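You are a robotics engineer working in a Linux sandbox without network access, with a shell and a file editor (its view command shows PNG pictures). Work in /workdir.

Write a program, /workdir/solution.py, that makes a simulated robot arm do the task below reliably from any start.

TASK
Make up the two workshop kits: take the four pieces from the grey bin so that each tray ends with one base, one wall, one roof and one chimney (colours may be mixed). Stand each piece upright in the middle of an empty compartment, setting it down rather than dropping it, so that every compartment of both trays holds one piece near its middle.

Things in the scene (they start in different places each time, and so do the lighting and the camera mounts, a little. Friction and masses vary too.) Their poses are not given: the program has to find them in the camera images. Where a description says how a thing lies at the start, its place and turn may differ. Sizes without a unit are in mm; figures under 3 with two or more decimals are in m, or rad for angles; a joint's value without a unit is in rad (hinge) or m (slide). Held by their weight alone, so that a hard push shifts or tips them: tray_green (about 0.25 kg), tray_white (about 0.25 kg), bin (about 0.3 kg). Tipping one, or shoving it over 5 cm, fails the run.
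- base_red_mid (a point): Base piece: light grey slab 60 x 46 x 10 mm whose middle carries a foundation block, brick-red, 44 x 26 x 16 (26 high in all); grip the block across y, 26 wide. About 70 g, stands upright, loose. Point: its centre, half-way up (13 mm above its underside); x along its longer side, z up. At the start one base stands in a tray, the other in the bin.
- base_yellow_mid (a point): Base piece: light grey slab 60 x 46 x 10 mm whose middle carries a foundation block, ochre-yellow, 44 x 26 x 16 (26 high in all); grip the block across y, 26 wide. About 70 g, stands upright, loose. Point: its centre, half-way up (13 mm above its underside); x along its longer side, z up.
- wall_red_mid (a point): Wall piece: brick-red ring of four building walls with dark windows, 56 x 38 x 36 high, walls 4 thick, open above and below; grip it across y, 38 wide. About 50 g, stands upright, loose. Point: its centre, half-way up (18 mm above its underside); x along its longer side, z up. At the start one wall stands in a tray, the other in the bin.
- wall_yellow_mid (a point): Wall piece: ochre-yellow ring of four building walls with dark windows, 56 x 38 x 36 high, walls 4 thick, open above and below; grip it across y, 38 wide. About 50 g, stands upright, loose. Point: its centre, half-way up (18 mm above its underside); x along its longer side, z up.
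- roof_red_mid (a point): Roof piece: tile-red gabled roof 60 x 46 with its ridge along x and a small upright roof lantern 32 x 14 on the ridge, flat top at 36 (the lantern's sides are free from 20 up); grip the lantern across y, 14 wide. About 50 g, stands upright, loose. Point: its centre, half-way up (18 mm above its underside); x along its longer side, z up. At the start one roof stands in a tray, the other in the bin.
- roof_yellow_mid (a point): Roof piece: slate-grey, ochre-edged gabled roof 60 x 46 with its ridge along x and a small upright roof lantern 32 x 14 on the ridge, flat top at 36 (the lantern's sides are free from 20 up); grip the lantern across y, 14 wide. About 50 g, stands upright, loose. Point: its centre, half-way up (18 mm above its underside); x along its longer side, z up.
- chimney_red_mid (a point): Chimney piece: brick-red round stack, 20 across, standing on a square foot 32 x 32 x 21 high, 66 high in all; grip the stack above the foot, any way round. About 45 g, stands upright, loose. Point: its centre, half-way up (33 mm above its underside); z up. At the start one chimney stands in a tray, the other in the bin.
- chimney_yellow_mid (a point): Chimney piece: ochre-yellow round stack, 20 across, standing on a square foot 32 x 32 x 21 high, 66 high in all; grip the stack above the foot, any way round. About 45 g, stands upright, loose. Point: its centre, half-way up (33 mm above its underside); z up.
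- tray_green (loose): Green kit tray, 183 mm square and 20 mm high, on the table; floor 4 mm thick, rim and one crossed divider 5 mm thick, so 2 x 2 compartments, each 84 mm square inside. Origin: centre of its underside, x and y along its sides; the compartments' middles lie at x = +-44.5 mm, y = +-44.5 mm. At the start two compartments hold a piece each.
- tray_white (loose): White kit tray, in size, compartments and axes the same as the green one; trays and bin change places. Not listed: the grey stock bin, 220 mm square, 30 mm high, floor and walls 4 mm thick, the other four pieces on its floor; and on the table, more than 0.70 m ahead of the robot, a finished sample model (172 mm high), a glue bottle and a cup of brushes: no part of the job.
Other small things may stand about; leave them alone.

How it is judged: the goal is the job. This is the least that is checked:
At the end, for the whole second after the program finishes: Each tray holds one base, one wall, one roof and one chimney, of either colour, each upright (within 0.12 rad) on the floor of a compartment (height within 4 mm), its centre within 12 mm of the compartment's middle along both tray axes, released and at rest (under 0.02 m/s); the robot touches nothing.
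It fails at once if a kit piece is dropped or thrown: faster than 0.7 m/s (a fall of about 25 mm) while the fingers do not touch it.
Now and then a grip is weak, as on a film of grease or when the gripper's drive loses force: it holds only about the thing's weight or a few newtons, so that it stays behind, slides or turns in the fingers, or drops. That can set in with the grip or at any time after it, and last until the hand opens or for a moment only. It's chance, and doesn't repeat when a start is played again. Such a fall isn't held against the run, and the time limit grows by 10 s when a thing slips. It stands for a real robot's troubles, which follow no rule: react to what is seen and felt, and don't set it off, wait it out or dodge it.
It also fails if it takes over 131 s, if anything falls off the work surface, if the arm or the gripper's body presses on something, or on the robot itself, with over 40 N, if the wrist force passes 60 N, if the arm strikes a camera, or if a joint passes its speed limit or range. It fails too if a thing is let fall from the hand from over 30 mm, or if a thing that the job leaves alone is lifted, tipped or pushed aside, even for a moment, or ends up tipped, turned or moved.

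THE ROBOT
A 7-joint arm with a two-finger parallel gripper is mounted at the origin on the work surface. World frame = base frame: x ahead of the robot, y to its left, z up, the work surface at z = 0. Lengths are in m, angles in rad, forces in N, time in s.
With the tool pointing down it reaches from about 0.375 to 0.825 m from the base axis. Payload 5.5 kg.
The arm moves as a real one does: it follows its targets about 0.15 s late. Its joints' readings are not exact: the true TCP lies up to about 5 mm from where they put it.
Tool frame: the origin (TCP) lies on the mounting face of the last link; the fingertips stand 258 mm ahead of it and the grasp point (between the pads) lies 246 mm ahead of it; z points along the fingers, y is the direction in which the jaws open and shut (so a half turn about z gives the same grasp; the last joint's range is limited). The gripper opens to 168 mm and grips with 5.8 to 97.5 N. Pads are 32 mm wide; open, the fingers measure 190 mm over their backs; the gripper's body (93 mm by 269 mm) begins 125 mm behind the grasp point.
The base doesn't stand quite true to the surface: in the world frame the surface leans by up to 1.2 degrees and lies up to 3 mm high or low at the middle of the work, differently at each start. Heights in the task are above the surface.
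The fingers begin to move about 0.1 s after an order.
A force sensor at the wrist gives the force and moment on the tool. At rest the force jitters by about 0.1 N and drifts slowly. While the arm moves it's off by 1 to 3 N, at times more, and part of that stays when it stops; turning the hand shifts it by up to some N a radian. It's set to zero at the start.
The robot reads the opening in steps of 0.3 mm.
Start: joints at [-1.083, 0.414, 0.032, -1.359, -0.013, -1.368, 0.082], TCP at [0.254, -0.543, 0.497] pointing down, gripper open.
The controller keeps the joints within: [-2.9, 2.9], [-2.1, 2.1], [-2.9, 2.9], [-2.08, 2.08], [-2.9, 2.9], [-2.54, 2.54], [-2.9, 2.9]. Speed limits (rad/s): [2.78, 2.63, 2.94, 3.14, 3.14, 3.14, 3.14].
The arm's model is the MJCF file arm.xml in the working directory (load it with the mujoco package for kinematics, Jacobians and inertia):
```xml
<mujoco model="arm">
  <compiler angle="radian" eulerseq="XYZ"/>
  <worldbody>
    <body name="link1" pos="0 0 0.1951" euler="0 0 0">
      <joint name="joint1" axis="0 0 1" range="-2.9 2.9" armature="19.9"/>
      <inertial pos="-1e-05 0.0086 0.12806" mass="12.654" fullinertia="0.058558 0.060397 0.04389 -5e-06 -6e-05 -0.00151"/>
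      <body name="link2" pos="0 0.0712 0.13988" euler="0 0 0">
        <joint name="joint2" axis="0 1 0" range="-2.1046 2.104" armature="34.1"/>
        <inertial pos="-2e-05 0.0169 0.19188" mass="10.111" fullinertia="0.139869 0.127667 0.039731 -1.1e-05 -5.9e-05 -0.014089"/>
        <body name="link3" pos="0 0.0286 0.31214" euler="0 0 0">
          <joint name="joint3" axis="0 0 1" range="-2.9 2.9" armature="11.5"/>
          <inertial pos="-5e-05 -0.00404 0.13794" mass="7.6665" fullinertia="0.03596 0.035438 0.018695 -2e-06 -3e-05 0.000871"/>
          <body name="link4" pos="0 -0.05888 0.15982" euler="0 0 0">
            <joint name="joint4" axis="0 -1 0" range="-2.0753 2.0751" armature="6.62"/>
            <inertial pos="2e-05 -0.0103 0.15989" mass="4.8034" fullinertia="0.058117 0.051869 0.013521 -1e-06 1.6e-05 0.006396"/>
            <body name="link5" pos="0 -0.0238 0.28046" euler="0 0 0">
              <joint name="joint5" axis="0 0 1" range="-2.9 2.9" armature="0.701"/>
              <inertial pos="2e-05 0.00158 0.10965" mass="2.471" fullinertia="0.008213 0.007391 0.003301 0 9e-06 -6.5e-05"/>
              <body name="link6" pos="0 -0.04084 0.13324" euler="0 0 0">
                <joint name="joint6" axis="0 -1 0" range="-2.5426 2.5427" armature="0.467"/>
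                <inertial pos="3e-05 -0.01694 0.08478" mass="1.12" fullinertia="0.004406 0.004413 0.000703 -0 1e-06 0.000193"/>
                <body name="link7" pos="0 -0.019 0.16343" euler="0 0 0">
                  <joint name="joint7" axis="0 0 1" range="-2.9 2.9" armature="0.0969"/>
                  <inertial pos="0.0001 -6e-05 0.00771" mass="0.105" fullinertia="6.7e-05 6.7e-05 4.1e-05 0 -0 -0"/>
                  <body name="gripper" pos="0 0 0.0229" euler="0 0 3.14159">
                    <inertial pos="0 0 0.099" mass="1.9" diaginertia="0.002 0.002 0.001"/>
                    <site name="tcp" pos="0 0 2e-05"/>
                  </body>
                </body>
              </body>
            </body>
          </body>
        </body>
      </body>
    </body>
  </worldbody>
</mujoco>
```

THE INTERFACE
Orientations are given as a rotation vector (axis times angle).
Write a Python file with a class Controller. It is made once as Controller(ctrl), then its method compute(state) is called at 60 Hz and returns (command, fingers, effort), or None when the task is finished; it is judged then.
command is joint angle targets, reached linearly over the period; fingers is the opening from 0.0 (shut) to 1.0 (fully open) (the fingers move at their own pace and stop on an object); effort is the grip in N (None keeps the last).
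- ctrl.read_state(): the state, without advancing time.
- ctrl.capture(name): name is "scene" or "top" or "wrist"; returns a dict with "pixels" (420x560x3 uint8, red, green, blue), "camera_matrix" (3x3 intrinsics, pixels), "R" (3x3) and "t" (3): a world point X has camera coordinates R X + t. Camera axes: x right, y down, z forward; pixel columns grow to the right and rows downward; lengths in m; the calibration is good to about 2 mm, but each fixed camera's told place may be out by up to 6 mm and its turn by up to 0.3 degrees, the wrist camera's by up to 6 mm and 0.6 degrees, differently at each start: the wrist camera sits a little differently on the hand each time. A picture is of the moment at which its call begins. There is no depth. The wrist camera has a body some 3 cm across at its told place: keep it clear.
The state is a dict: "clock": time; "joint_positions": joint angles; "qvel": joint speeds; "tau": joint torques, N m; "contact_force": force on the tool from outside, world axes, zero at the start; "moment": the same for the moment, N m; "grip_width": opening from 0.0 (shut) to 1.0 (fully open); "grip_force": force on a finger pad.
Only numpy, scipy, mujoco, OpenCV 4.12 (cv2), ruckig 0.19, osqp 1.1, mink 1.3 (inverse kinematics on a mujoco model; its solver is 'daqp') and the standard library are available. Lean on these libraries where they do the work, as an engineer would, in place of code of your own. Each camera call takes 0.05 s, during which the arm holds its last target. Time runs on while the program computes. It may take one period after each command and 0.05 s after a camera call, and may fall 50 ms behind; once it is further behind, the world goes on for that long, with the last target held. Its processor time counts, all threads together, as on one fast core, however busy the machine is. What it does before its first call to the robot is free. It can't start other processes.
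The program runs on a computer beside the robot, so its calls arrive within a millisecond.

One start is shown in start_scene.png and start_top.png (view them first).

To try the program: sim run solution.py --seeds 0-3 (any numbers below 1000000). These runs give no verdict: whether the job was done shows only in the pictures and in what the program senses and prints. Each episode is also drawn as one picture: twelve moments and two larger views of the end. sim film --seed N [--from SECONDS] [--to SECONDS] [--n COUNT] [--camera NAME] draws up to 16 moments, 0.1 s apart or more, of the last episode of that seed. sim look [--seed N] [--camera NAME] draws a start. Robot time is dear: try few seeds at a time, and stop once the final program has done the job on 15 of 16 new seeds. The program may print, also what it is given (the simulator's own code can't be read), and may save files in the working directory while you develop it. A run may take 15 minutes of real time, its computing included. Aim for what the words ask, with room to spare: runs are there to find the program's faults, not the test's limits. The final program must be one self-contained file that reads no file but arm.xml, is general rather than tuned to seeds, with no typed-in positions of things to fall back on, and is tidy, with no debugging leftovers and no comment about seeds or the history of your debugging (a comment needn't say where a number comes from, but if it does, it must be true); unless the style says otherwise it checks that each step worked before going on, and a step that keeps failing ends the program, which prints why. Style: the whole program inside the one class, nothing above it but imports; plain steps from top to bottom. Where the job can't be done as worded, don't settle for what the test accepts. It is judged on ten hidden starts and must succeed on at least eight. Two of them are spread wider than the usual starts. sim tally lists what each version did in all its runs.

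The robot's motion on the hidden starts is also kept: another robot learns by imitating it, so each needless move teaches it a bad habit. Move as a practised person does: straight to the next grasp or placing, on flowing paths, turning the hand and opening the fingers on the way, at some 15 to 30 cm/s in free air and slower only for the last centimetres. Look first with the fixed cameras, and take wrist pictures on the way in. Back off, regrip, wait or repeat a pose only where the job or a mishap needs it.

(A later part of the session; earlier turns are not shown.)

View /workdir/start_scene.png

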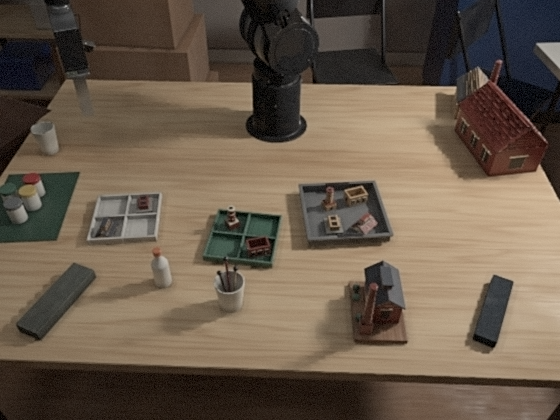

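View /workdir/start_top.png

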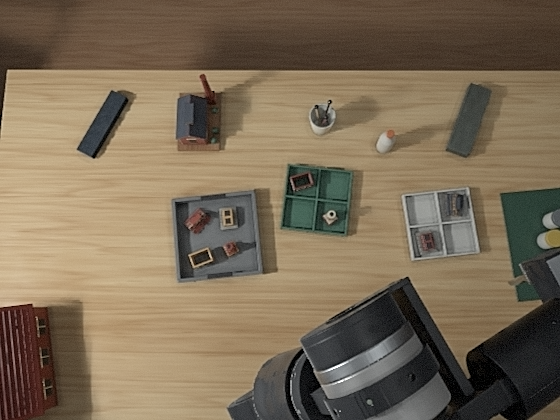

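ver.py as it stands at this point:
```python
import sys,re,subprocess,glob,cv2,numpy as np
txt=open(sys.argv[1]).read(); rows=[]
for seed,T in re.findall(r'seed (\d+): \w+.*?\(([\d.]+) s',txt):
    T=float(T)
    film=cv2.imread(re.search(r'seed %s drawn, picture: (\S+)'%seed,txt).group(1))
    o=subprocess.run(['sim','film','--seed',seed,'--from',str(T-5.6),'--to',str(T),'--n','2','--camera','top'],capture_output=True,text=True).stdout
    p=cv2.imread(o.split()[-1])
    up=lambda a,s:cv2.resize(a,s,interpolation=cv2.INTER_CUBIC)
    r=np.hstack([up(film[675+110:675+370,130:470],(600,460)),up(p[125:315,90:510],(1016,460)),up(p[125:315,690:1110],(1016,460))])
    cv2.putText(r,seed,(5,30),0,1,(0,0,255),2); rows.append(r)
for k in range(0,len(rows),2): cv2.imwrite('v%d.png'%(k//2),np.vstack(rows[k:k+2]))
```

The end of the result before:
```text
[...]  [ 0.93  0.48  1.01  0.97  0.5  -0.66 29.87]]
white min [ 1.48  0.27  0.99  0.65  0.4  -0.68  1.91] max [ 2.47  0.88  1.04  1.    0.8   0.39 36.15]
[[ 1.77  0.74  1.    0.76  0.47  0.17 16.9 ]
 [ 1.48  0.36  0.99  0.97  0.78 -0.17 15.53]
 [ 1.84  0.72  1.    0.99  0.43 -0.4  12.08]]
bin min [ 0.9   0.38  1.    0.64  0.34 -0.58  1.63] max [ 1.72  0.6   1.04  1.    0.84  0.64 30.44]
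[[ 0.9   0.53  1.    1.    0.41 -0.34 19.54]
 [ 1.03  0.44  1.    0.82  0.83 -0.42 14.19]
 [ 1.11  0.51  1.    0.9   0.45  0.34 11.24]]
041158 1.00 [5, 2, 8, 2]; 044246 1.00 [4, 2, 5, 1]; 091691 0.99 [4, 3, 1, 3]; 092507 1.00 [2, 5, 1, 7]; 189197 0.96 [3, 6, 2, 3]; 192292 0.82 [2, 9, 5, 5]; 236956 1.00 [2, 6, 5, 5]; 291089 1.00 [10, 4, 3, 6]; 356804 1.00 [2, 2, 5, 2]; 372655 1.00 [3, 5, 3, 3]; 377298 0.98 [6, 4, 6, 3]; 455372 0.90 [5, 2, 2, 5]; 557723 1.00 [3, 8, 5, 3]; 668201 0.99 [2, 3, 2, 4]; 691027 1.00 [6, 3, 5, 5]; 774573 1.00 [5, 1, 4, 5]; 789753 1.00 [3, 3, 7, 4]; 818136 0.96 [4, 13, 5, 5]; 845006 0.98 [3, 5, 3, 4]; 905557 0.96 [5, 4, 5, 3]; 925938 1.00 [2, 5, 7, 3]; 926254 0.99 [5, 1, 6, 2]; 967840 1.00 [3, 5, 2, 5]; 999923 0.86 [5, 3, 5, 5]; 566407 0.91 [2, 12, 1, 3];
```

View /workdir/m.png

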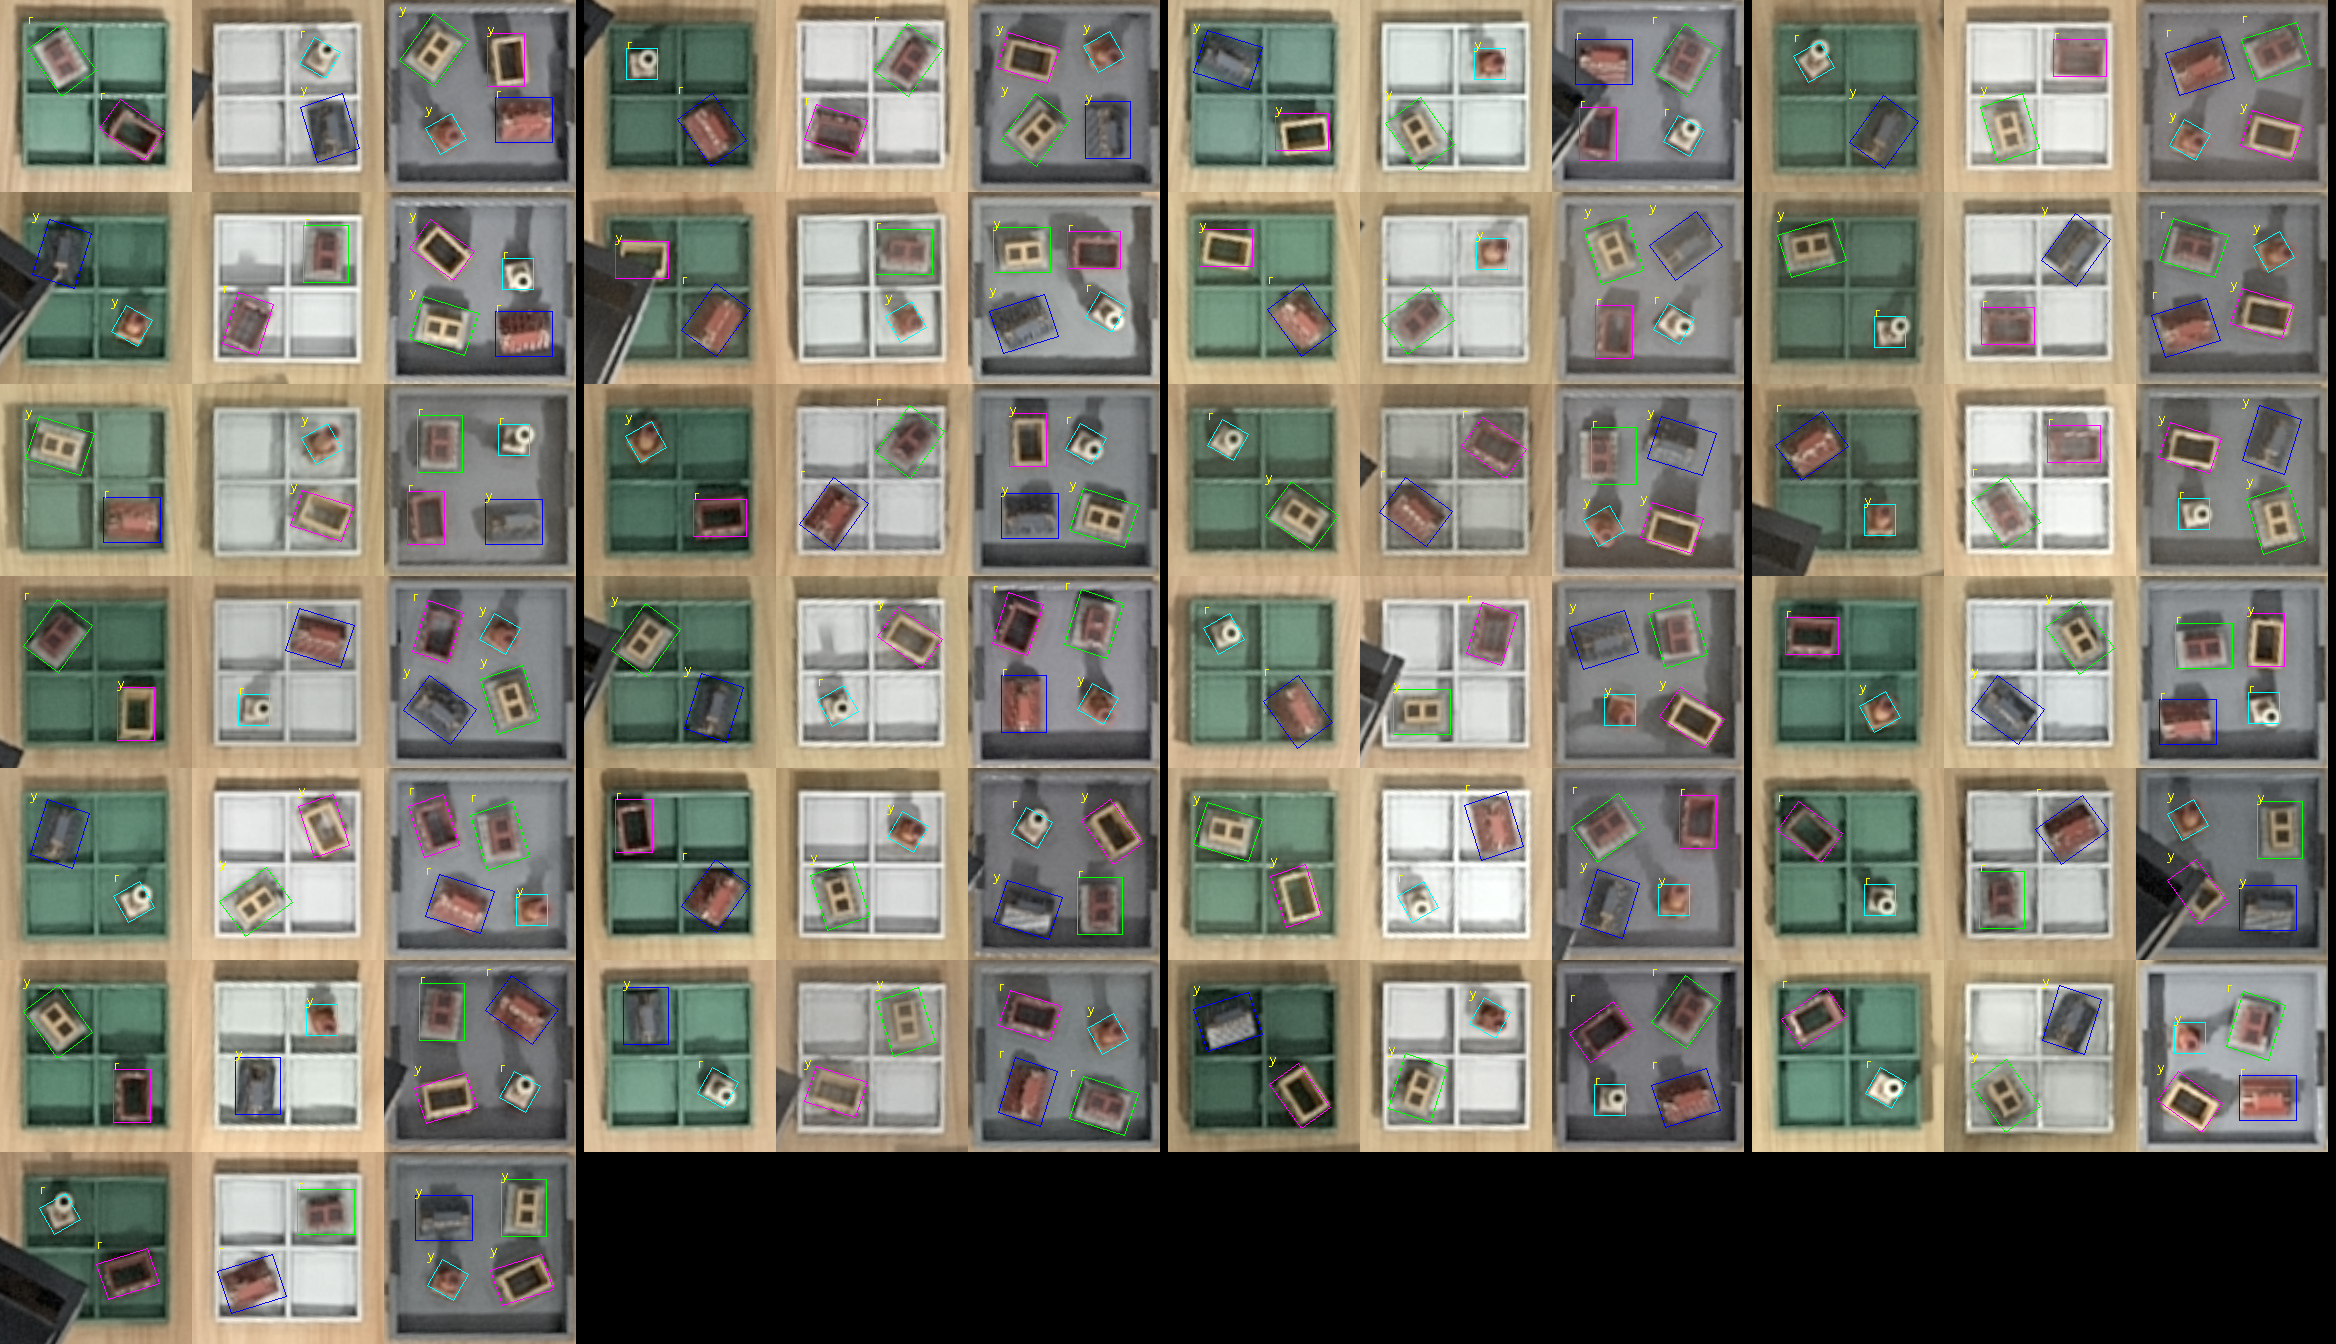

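```bash
cd /workdir && md5sum solution.py && (sim run solution.py --seeds 105; sim run solution.py --seeds 110-114) 2>&1 | tee final3.txt | grep -v drawn; python ver.py final3.txt
```

View /workdir/v0.png

View /workdir/v1.png

View /workdir/v2.png

```text
bf333dc8a832afac8d0f26913b8362bd  solution.py
seed 105: ran (31.13 s, 0.05 s of it while the program computed)
  peaks (forces smoothed over 0.04 s; joint_speed as a share of its limit): {'wrist_N': 22.31, 'joint_speed': 0.6}
  printed:
    Both kits are made up.
1 run
seed 110: ran (31.22 s, 0.11 s of it while the program computed)
  peaks (forces smoothed over 0.04 s; joint_speed as a share of its limit): {'wrist_N': 23.37, 'joint_speed': 0.36}
  printed:
    17.9 s, red roof: it slipped out of the fingers
    Both kits are made up.
seed 111: ran (31.45 s, 0.08 s of it while the program computed)
  peaks (forces smoothed over 0.04 s; joint_speed as a share of its limit): {'wrist_N': 22.15, 'joint_speed': 0.25}
  printed:
    Both kits are made up.
seed 112: ran (32.92 s, 0.06 s of it while the program computed)
  peaks (forces smoothed over 0.04 s; joint_speed as a share of its limit): {'wrist_N': 21.08, 'joint_speed': 0.35}
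  printed:
    Both kits are made up.
seed 113: ran (33.37 s, 0.1 s of it while the program computed)
  peaks (forces smoothed over 0.04 s; joint_speed as a share of its limit): {'wrist_N': 23.26, 'joint_speed': 0.45}
  printed:
    Both kits are made up.
seed 114: ran (28.13 s)
  peaks (forces smoothed over 0.04 s; joint_speed as a share of its limit): {'wrist_N': 22.48, 'joint_speed': 0.38}
  printed:
    Both kits are made up.
5 run
```

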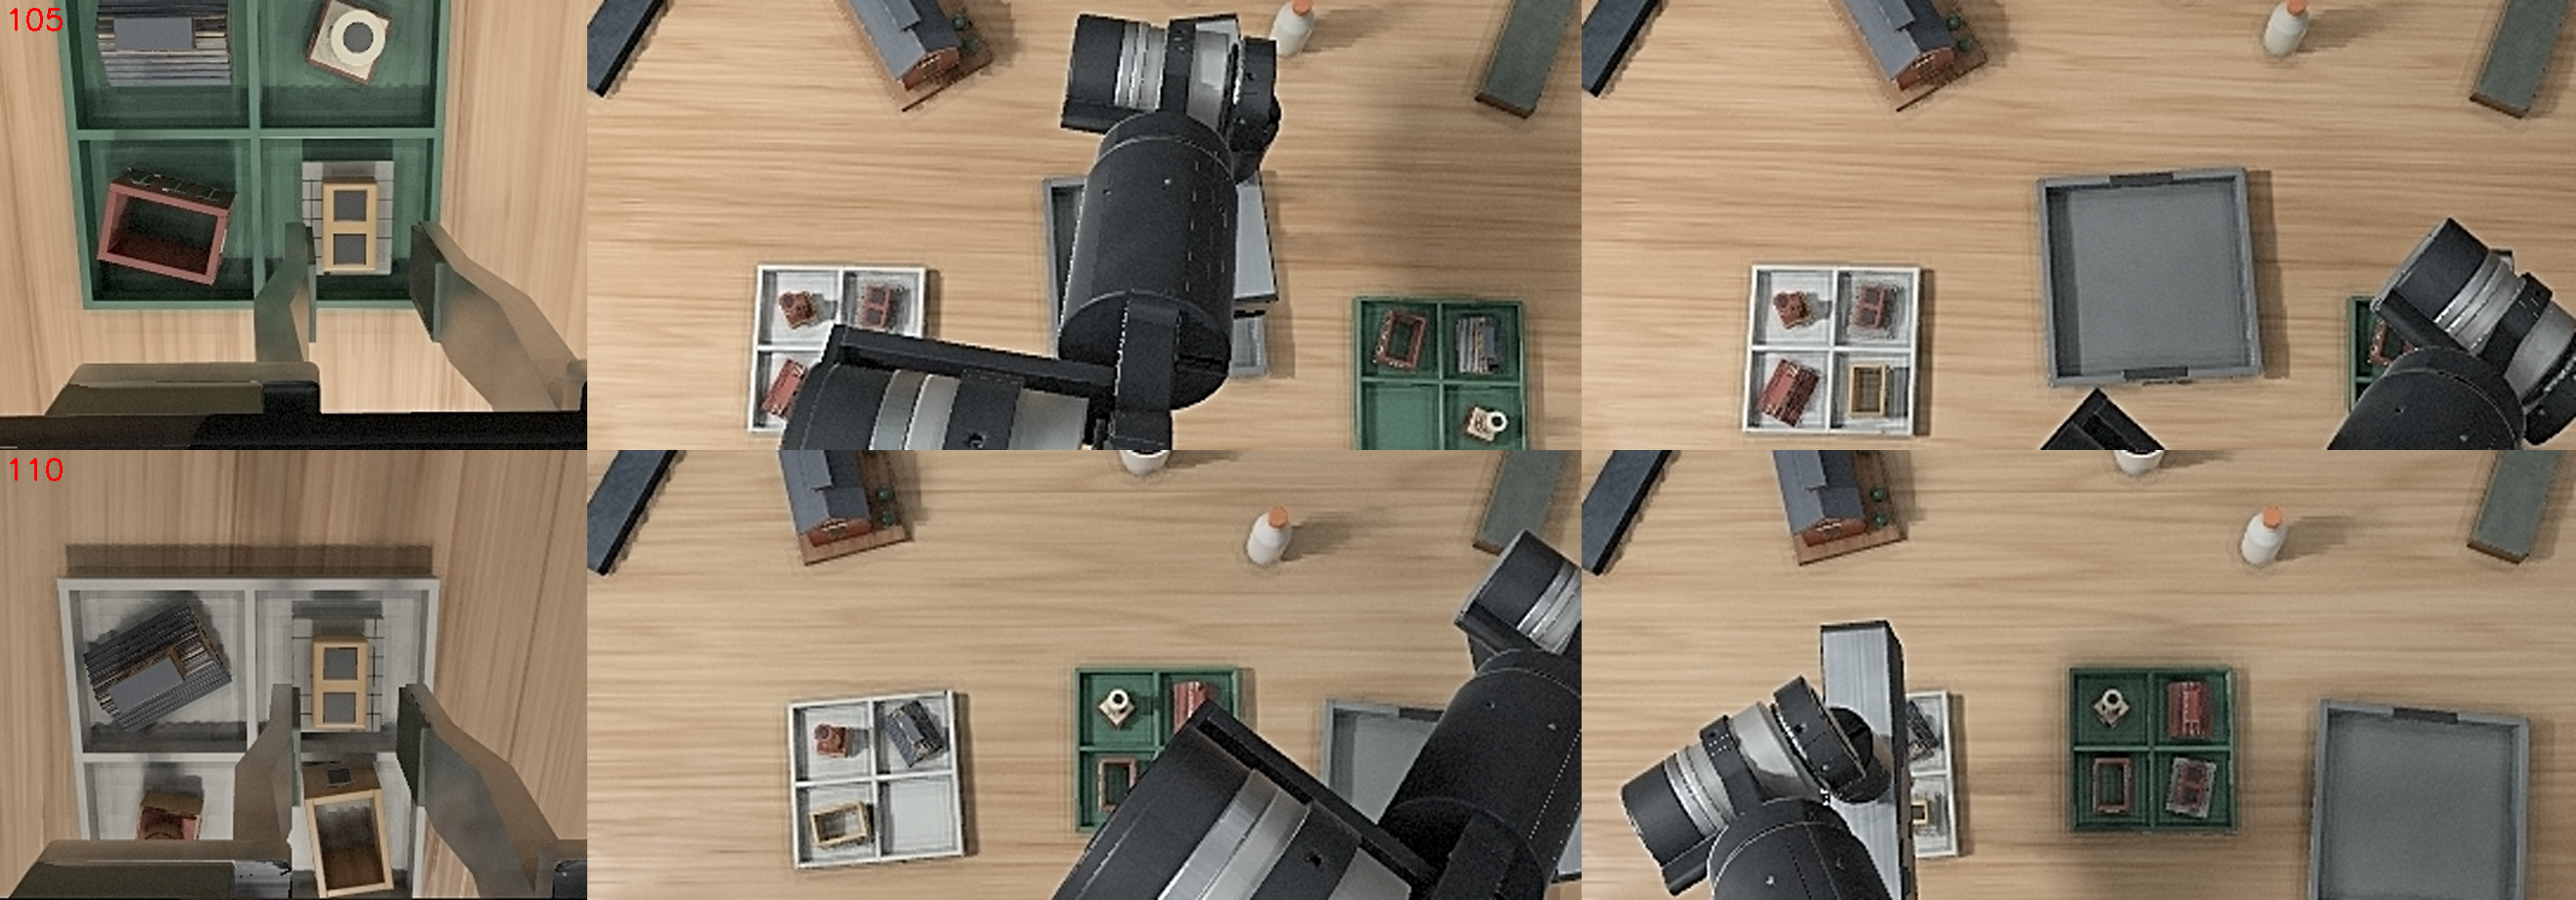

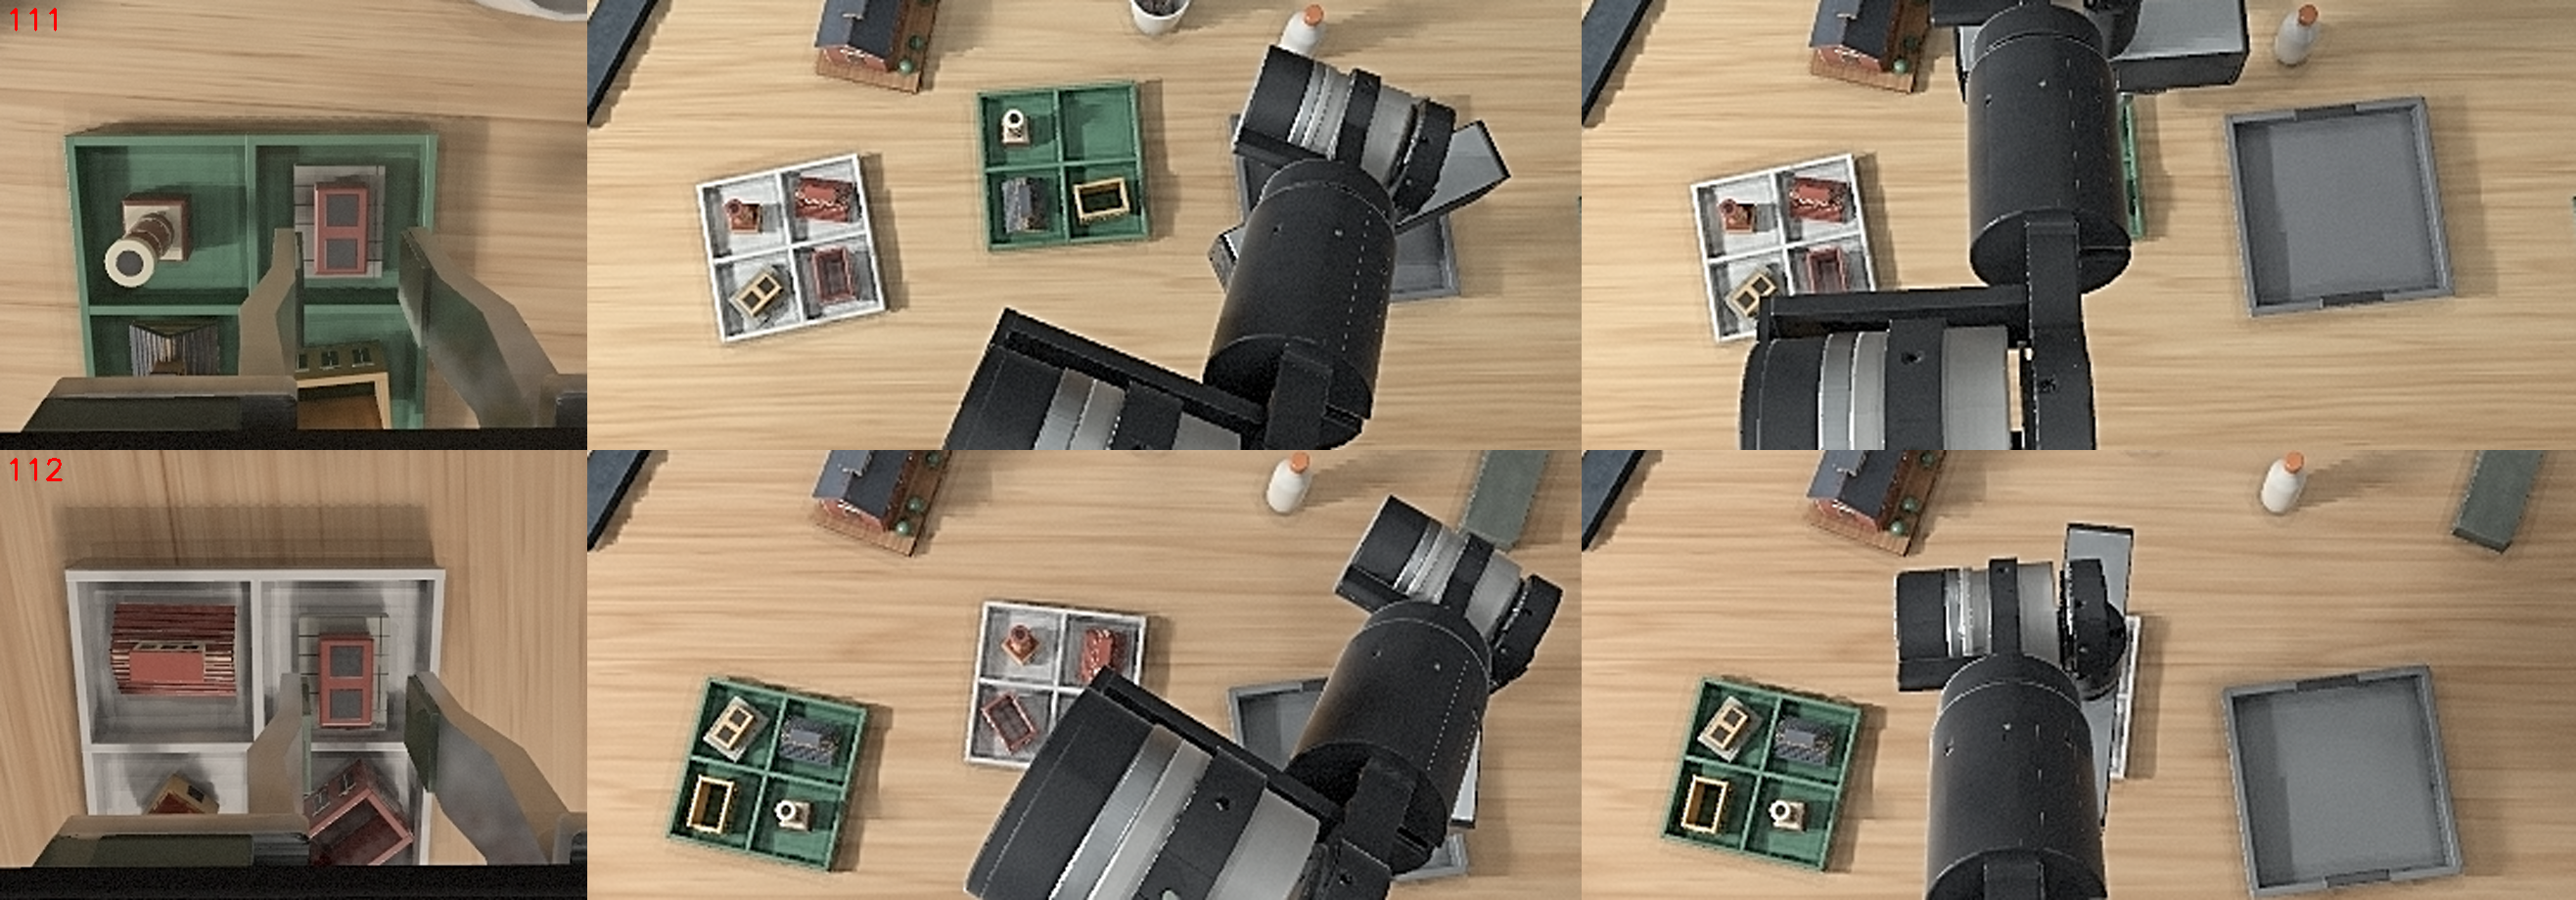

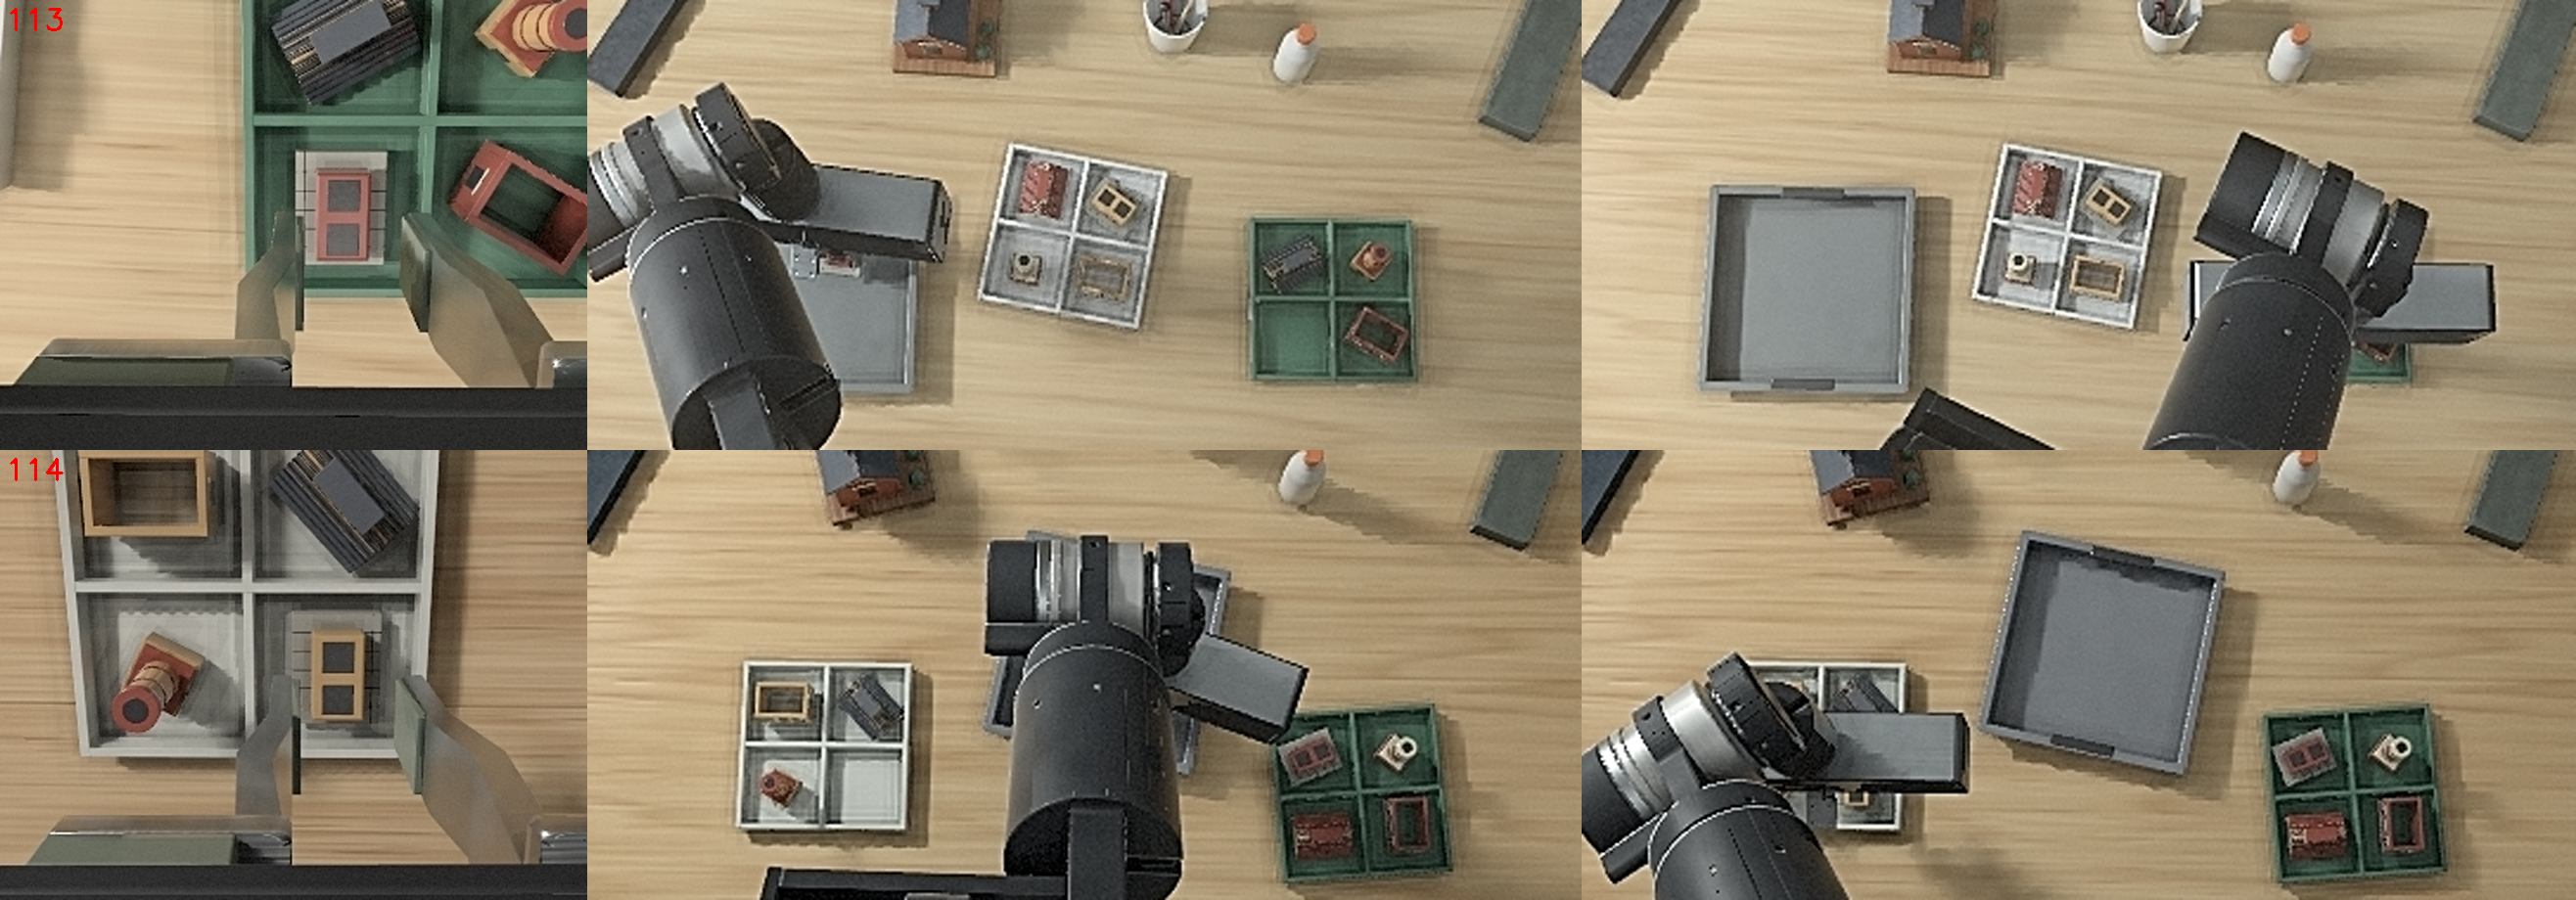

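```bash
cd /workdir && sim run solution.py --seeds 115-120 2>&1 | tee final4.txt | grep -v drawn; python ver.py final4.txt
```

View /workdir/v0.png

View /workdir/v1.png

View /workdir/v2.png

```text
seed 115: ran (38.58 s, 0.08 s of it while the program computed)
  peaks (forces smoothed over 0.04 s; joint_speed as a share of its limit): {'wrist_N': 25.26, 'joint_speed': 0.52}
  printed:
    Both kits are made up.
seed 116: ran (39.4 s, 0.07 s of it while the program computed)
  peaks (forces smoothed over 0.04 s; joint_speed as a share of its limit): {'wrist_N': 23.75, 'joint_speed': 0.33}
  printed:
    19.3 s, red wall: it slipped out of the fingers
    Both kits are made up.
seed 117: ran (26.94 s, 0.09 s of it while the program computed)
  peaks (forces smoothed over 0.04 s; joint_speed as a share of its limit): {'wrist_N': 22.04, 'joint_speed': 0.52}
  printed:
    Both kits are made up.
seed 118: ran (29.42 s)
  peaks (forces smoothed over 0.04 s; joint_speed as a share of its limit): {'wrist_N': 26.4, 'joint_speed': 0.64}
  printed:
    Both kits are made up.
seed 119: ran (33.67 s, 0.07 s of it while the program computed)
  peaks (forces smoothed over 0.04 s; joint_speed as a share of its limit): {'wrist_N': 23.28, 'joint_speed': 0.31}
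  printed:
    14.5 s, yellow wall: it slipped out of the fingers
    Both kits are made up.
seed 120: ran (31.52 s, 0.06 s of it while the program computed)
  peaks (forces smoothed over 0.04 s; joint_speed as a share of its limit): {'wrist_N': 23.87, 'joint_speed': 0.5}
  printed:
    Both kits are made up.
6 run
```

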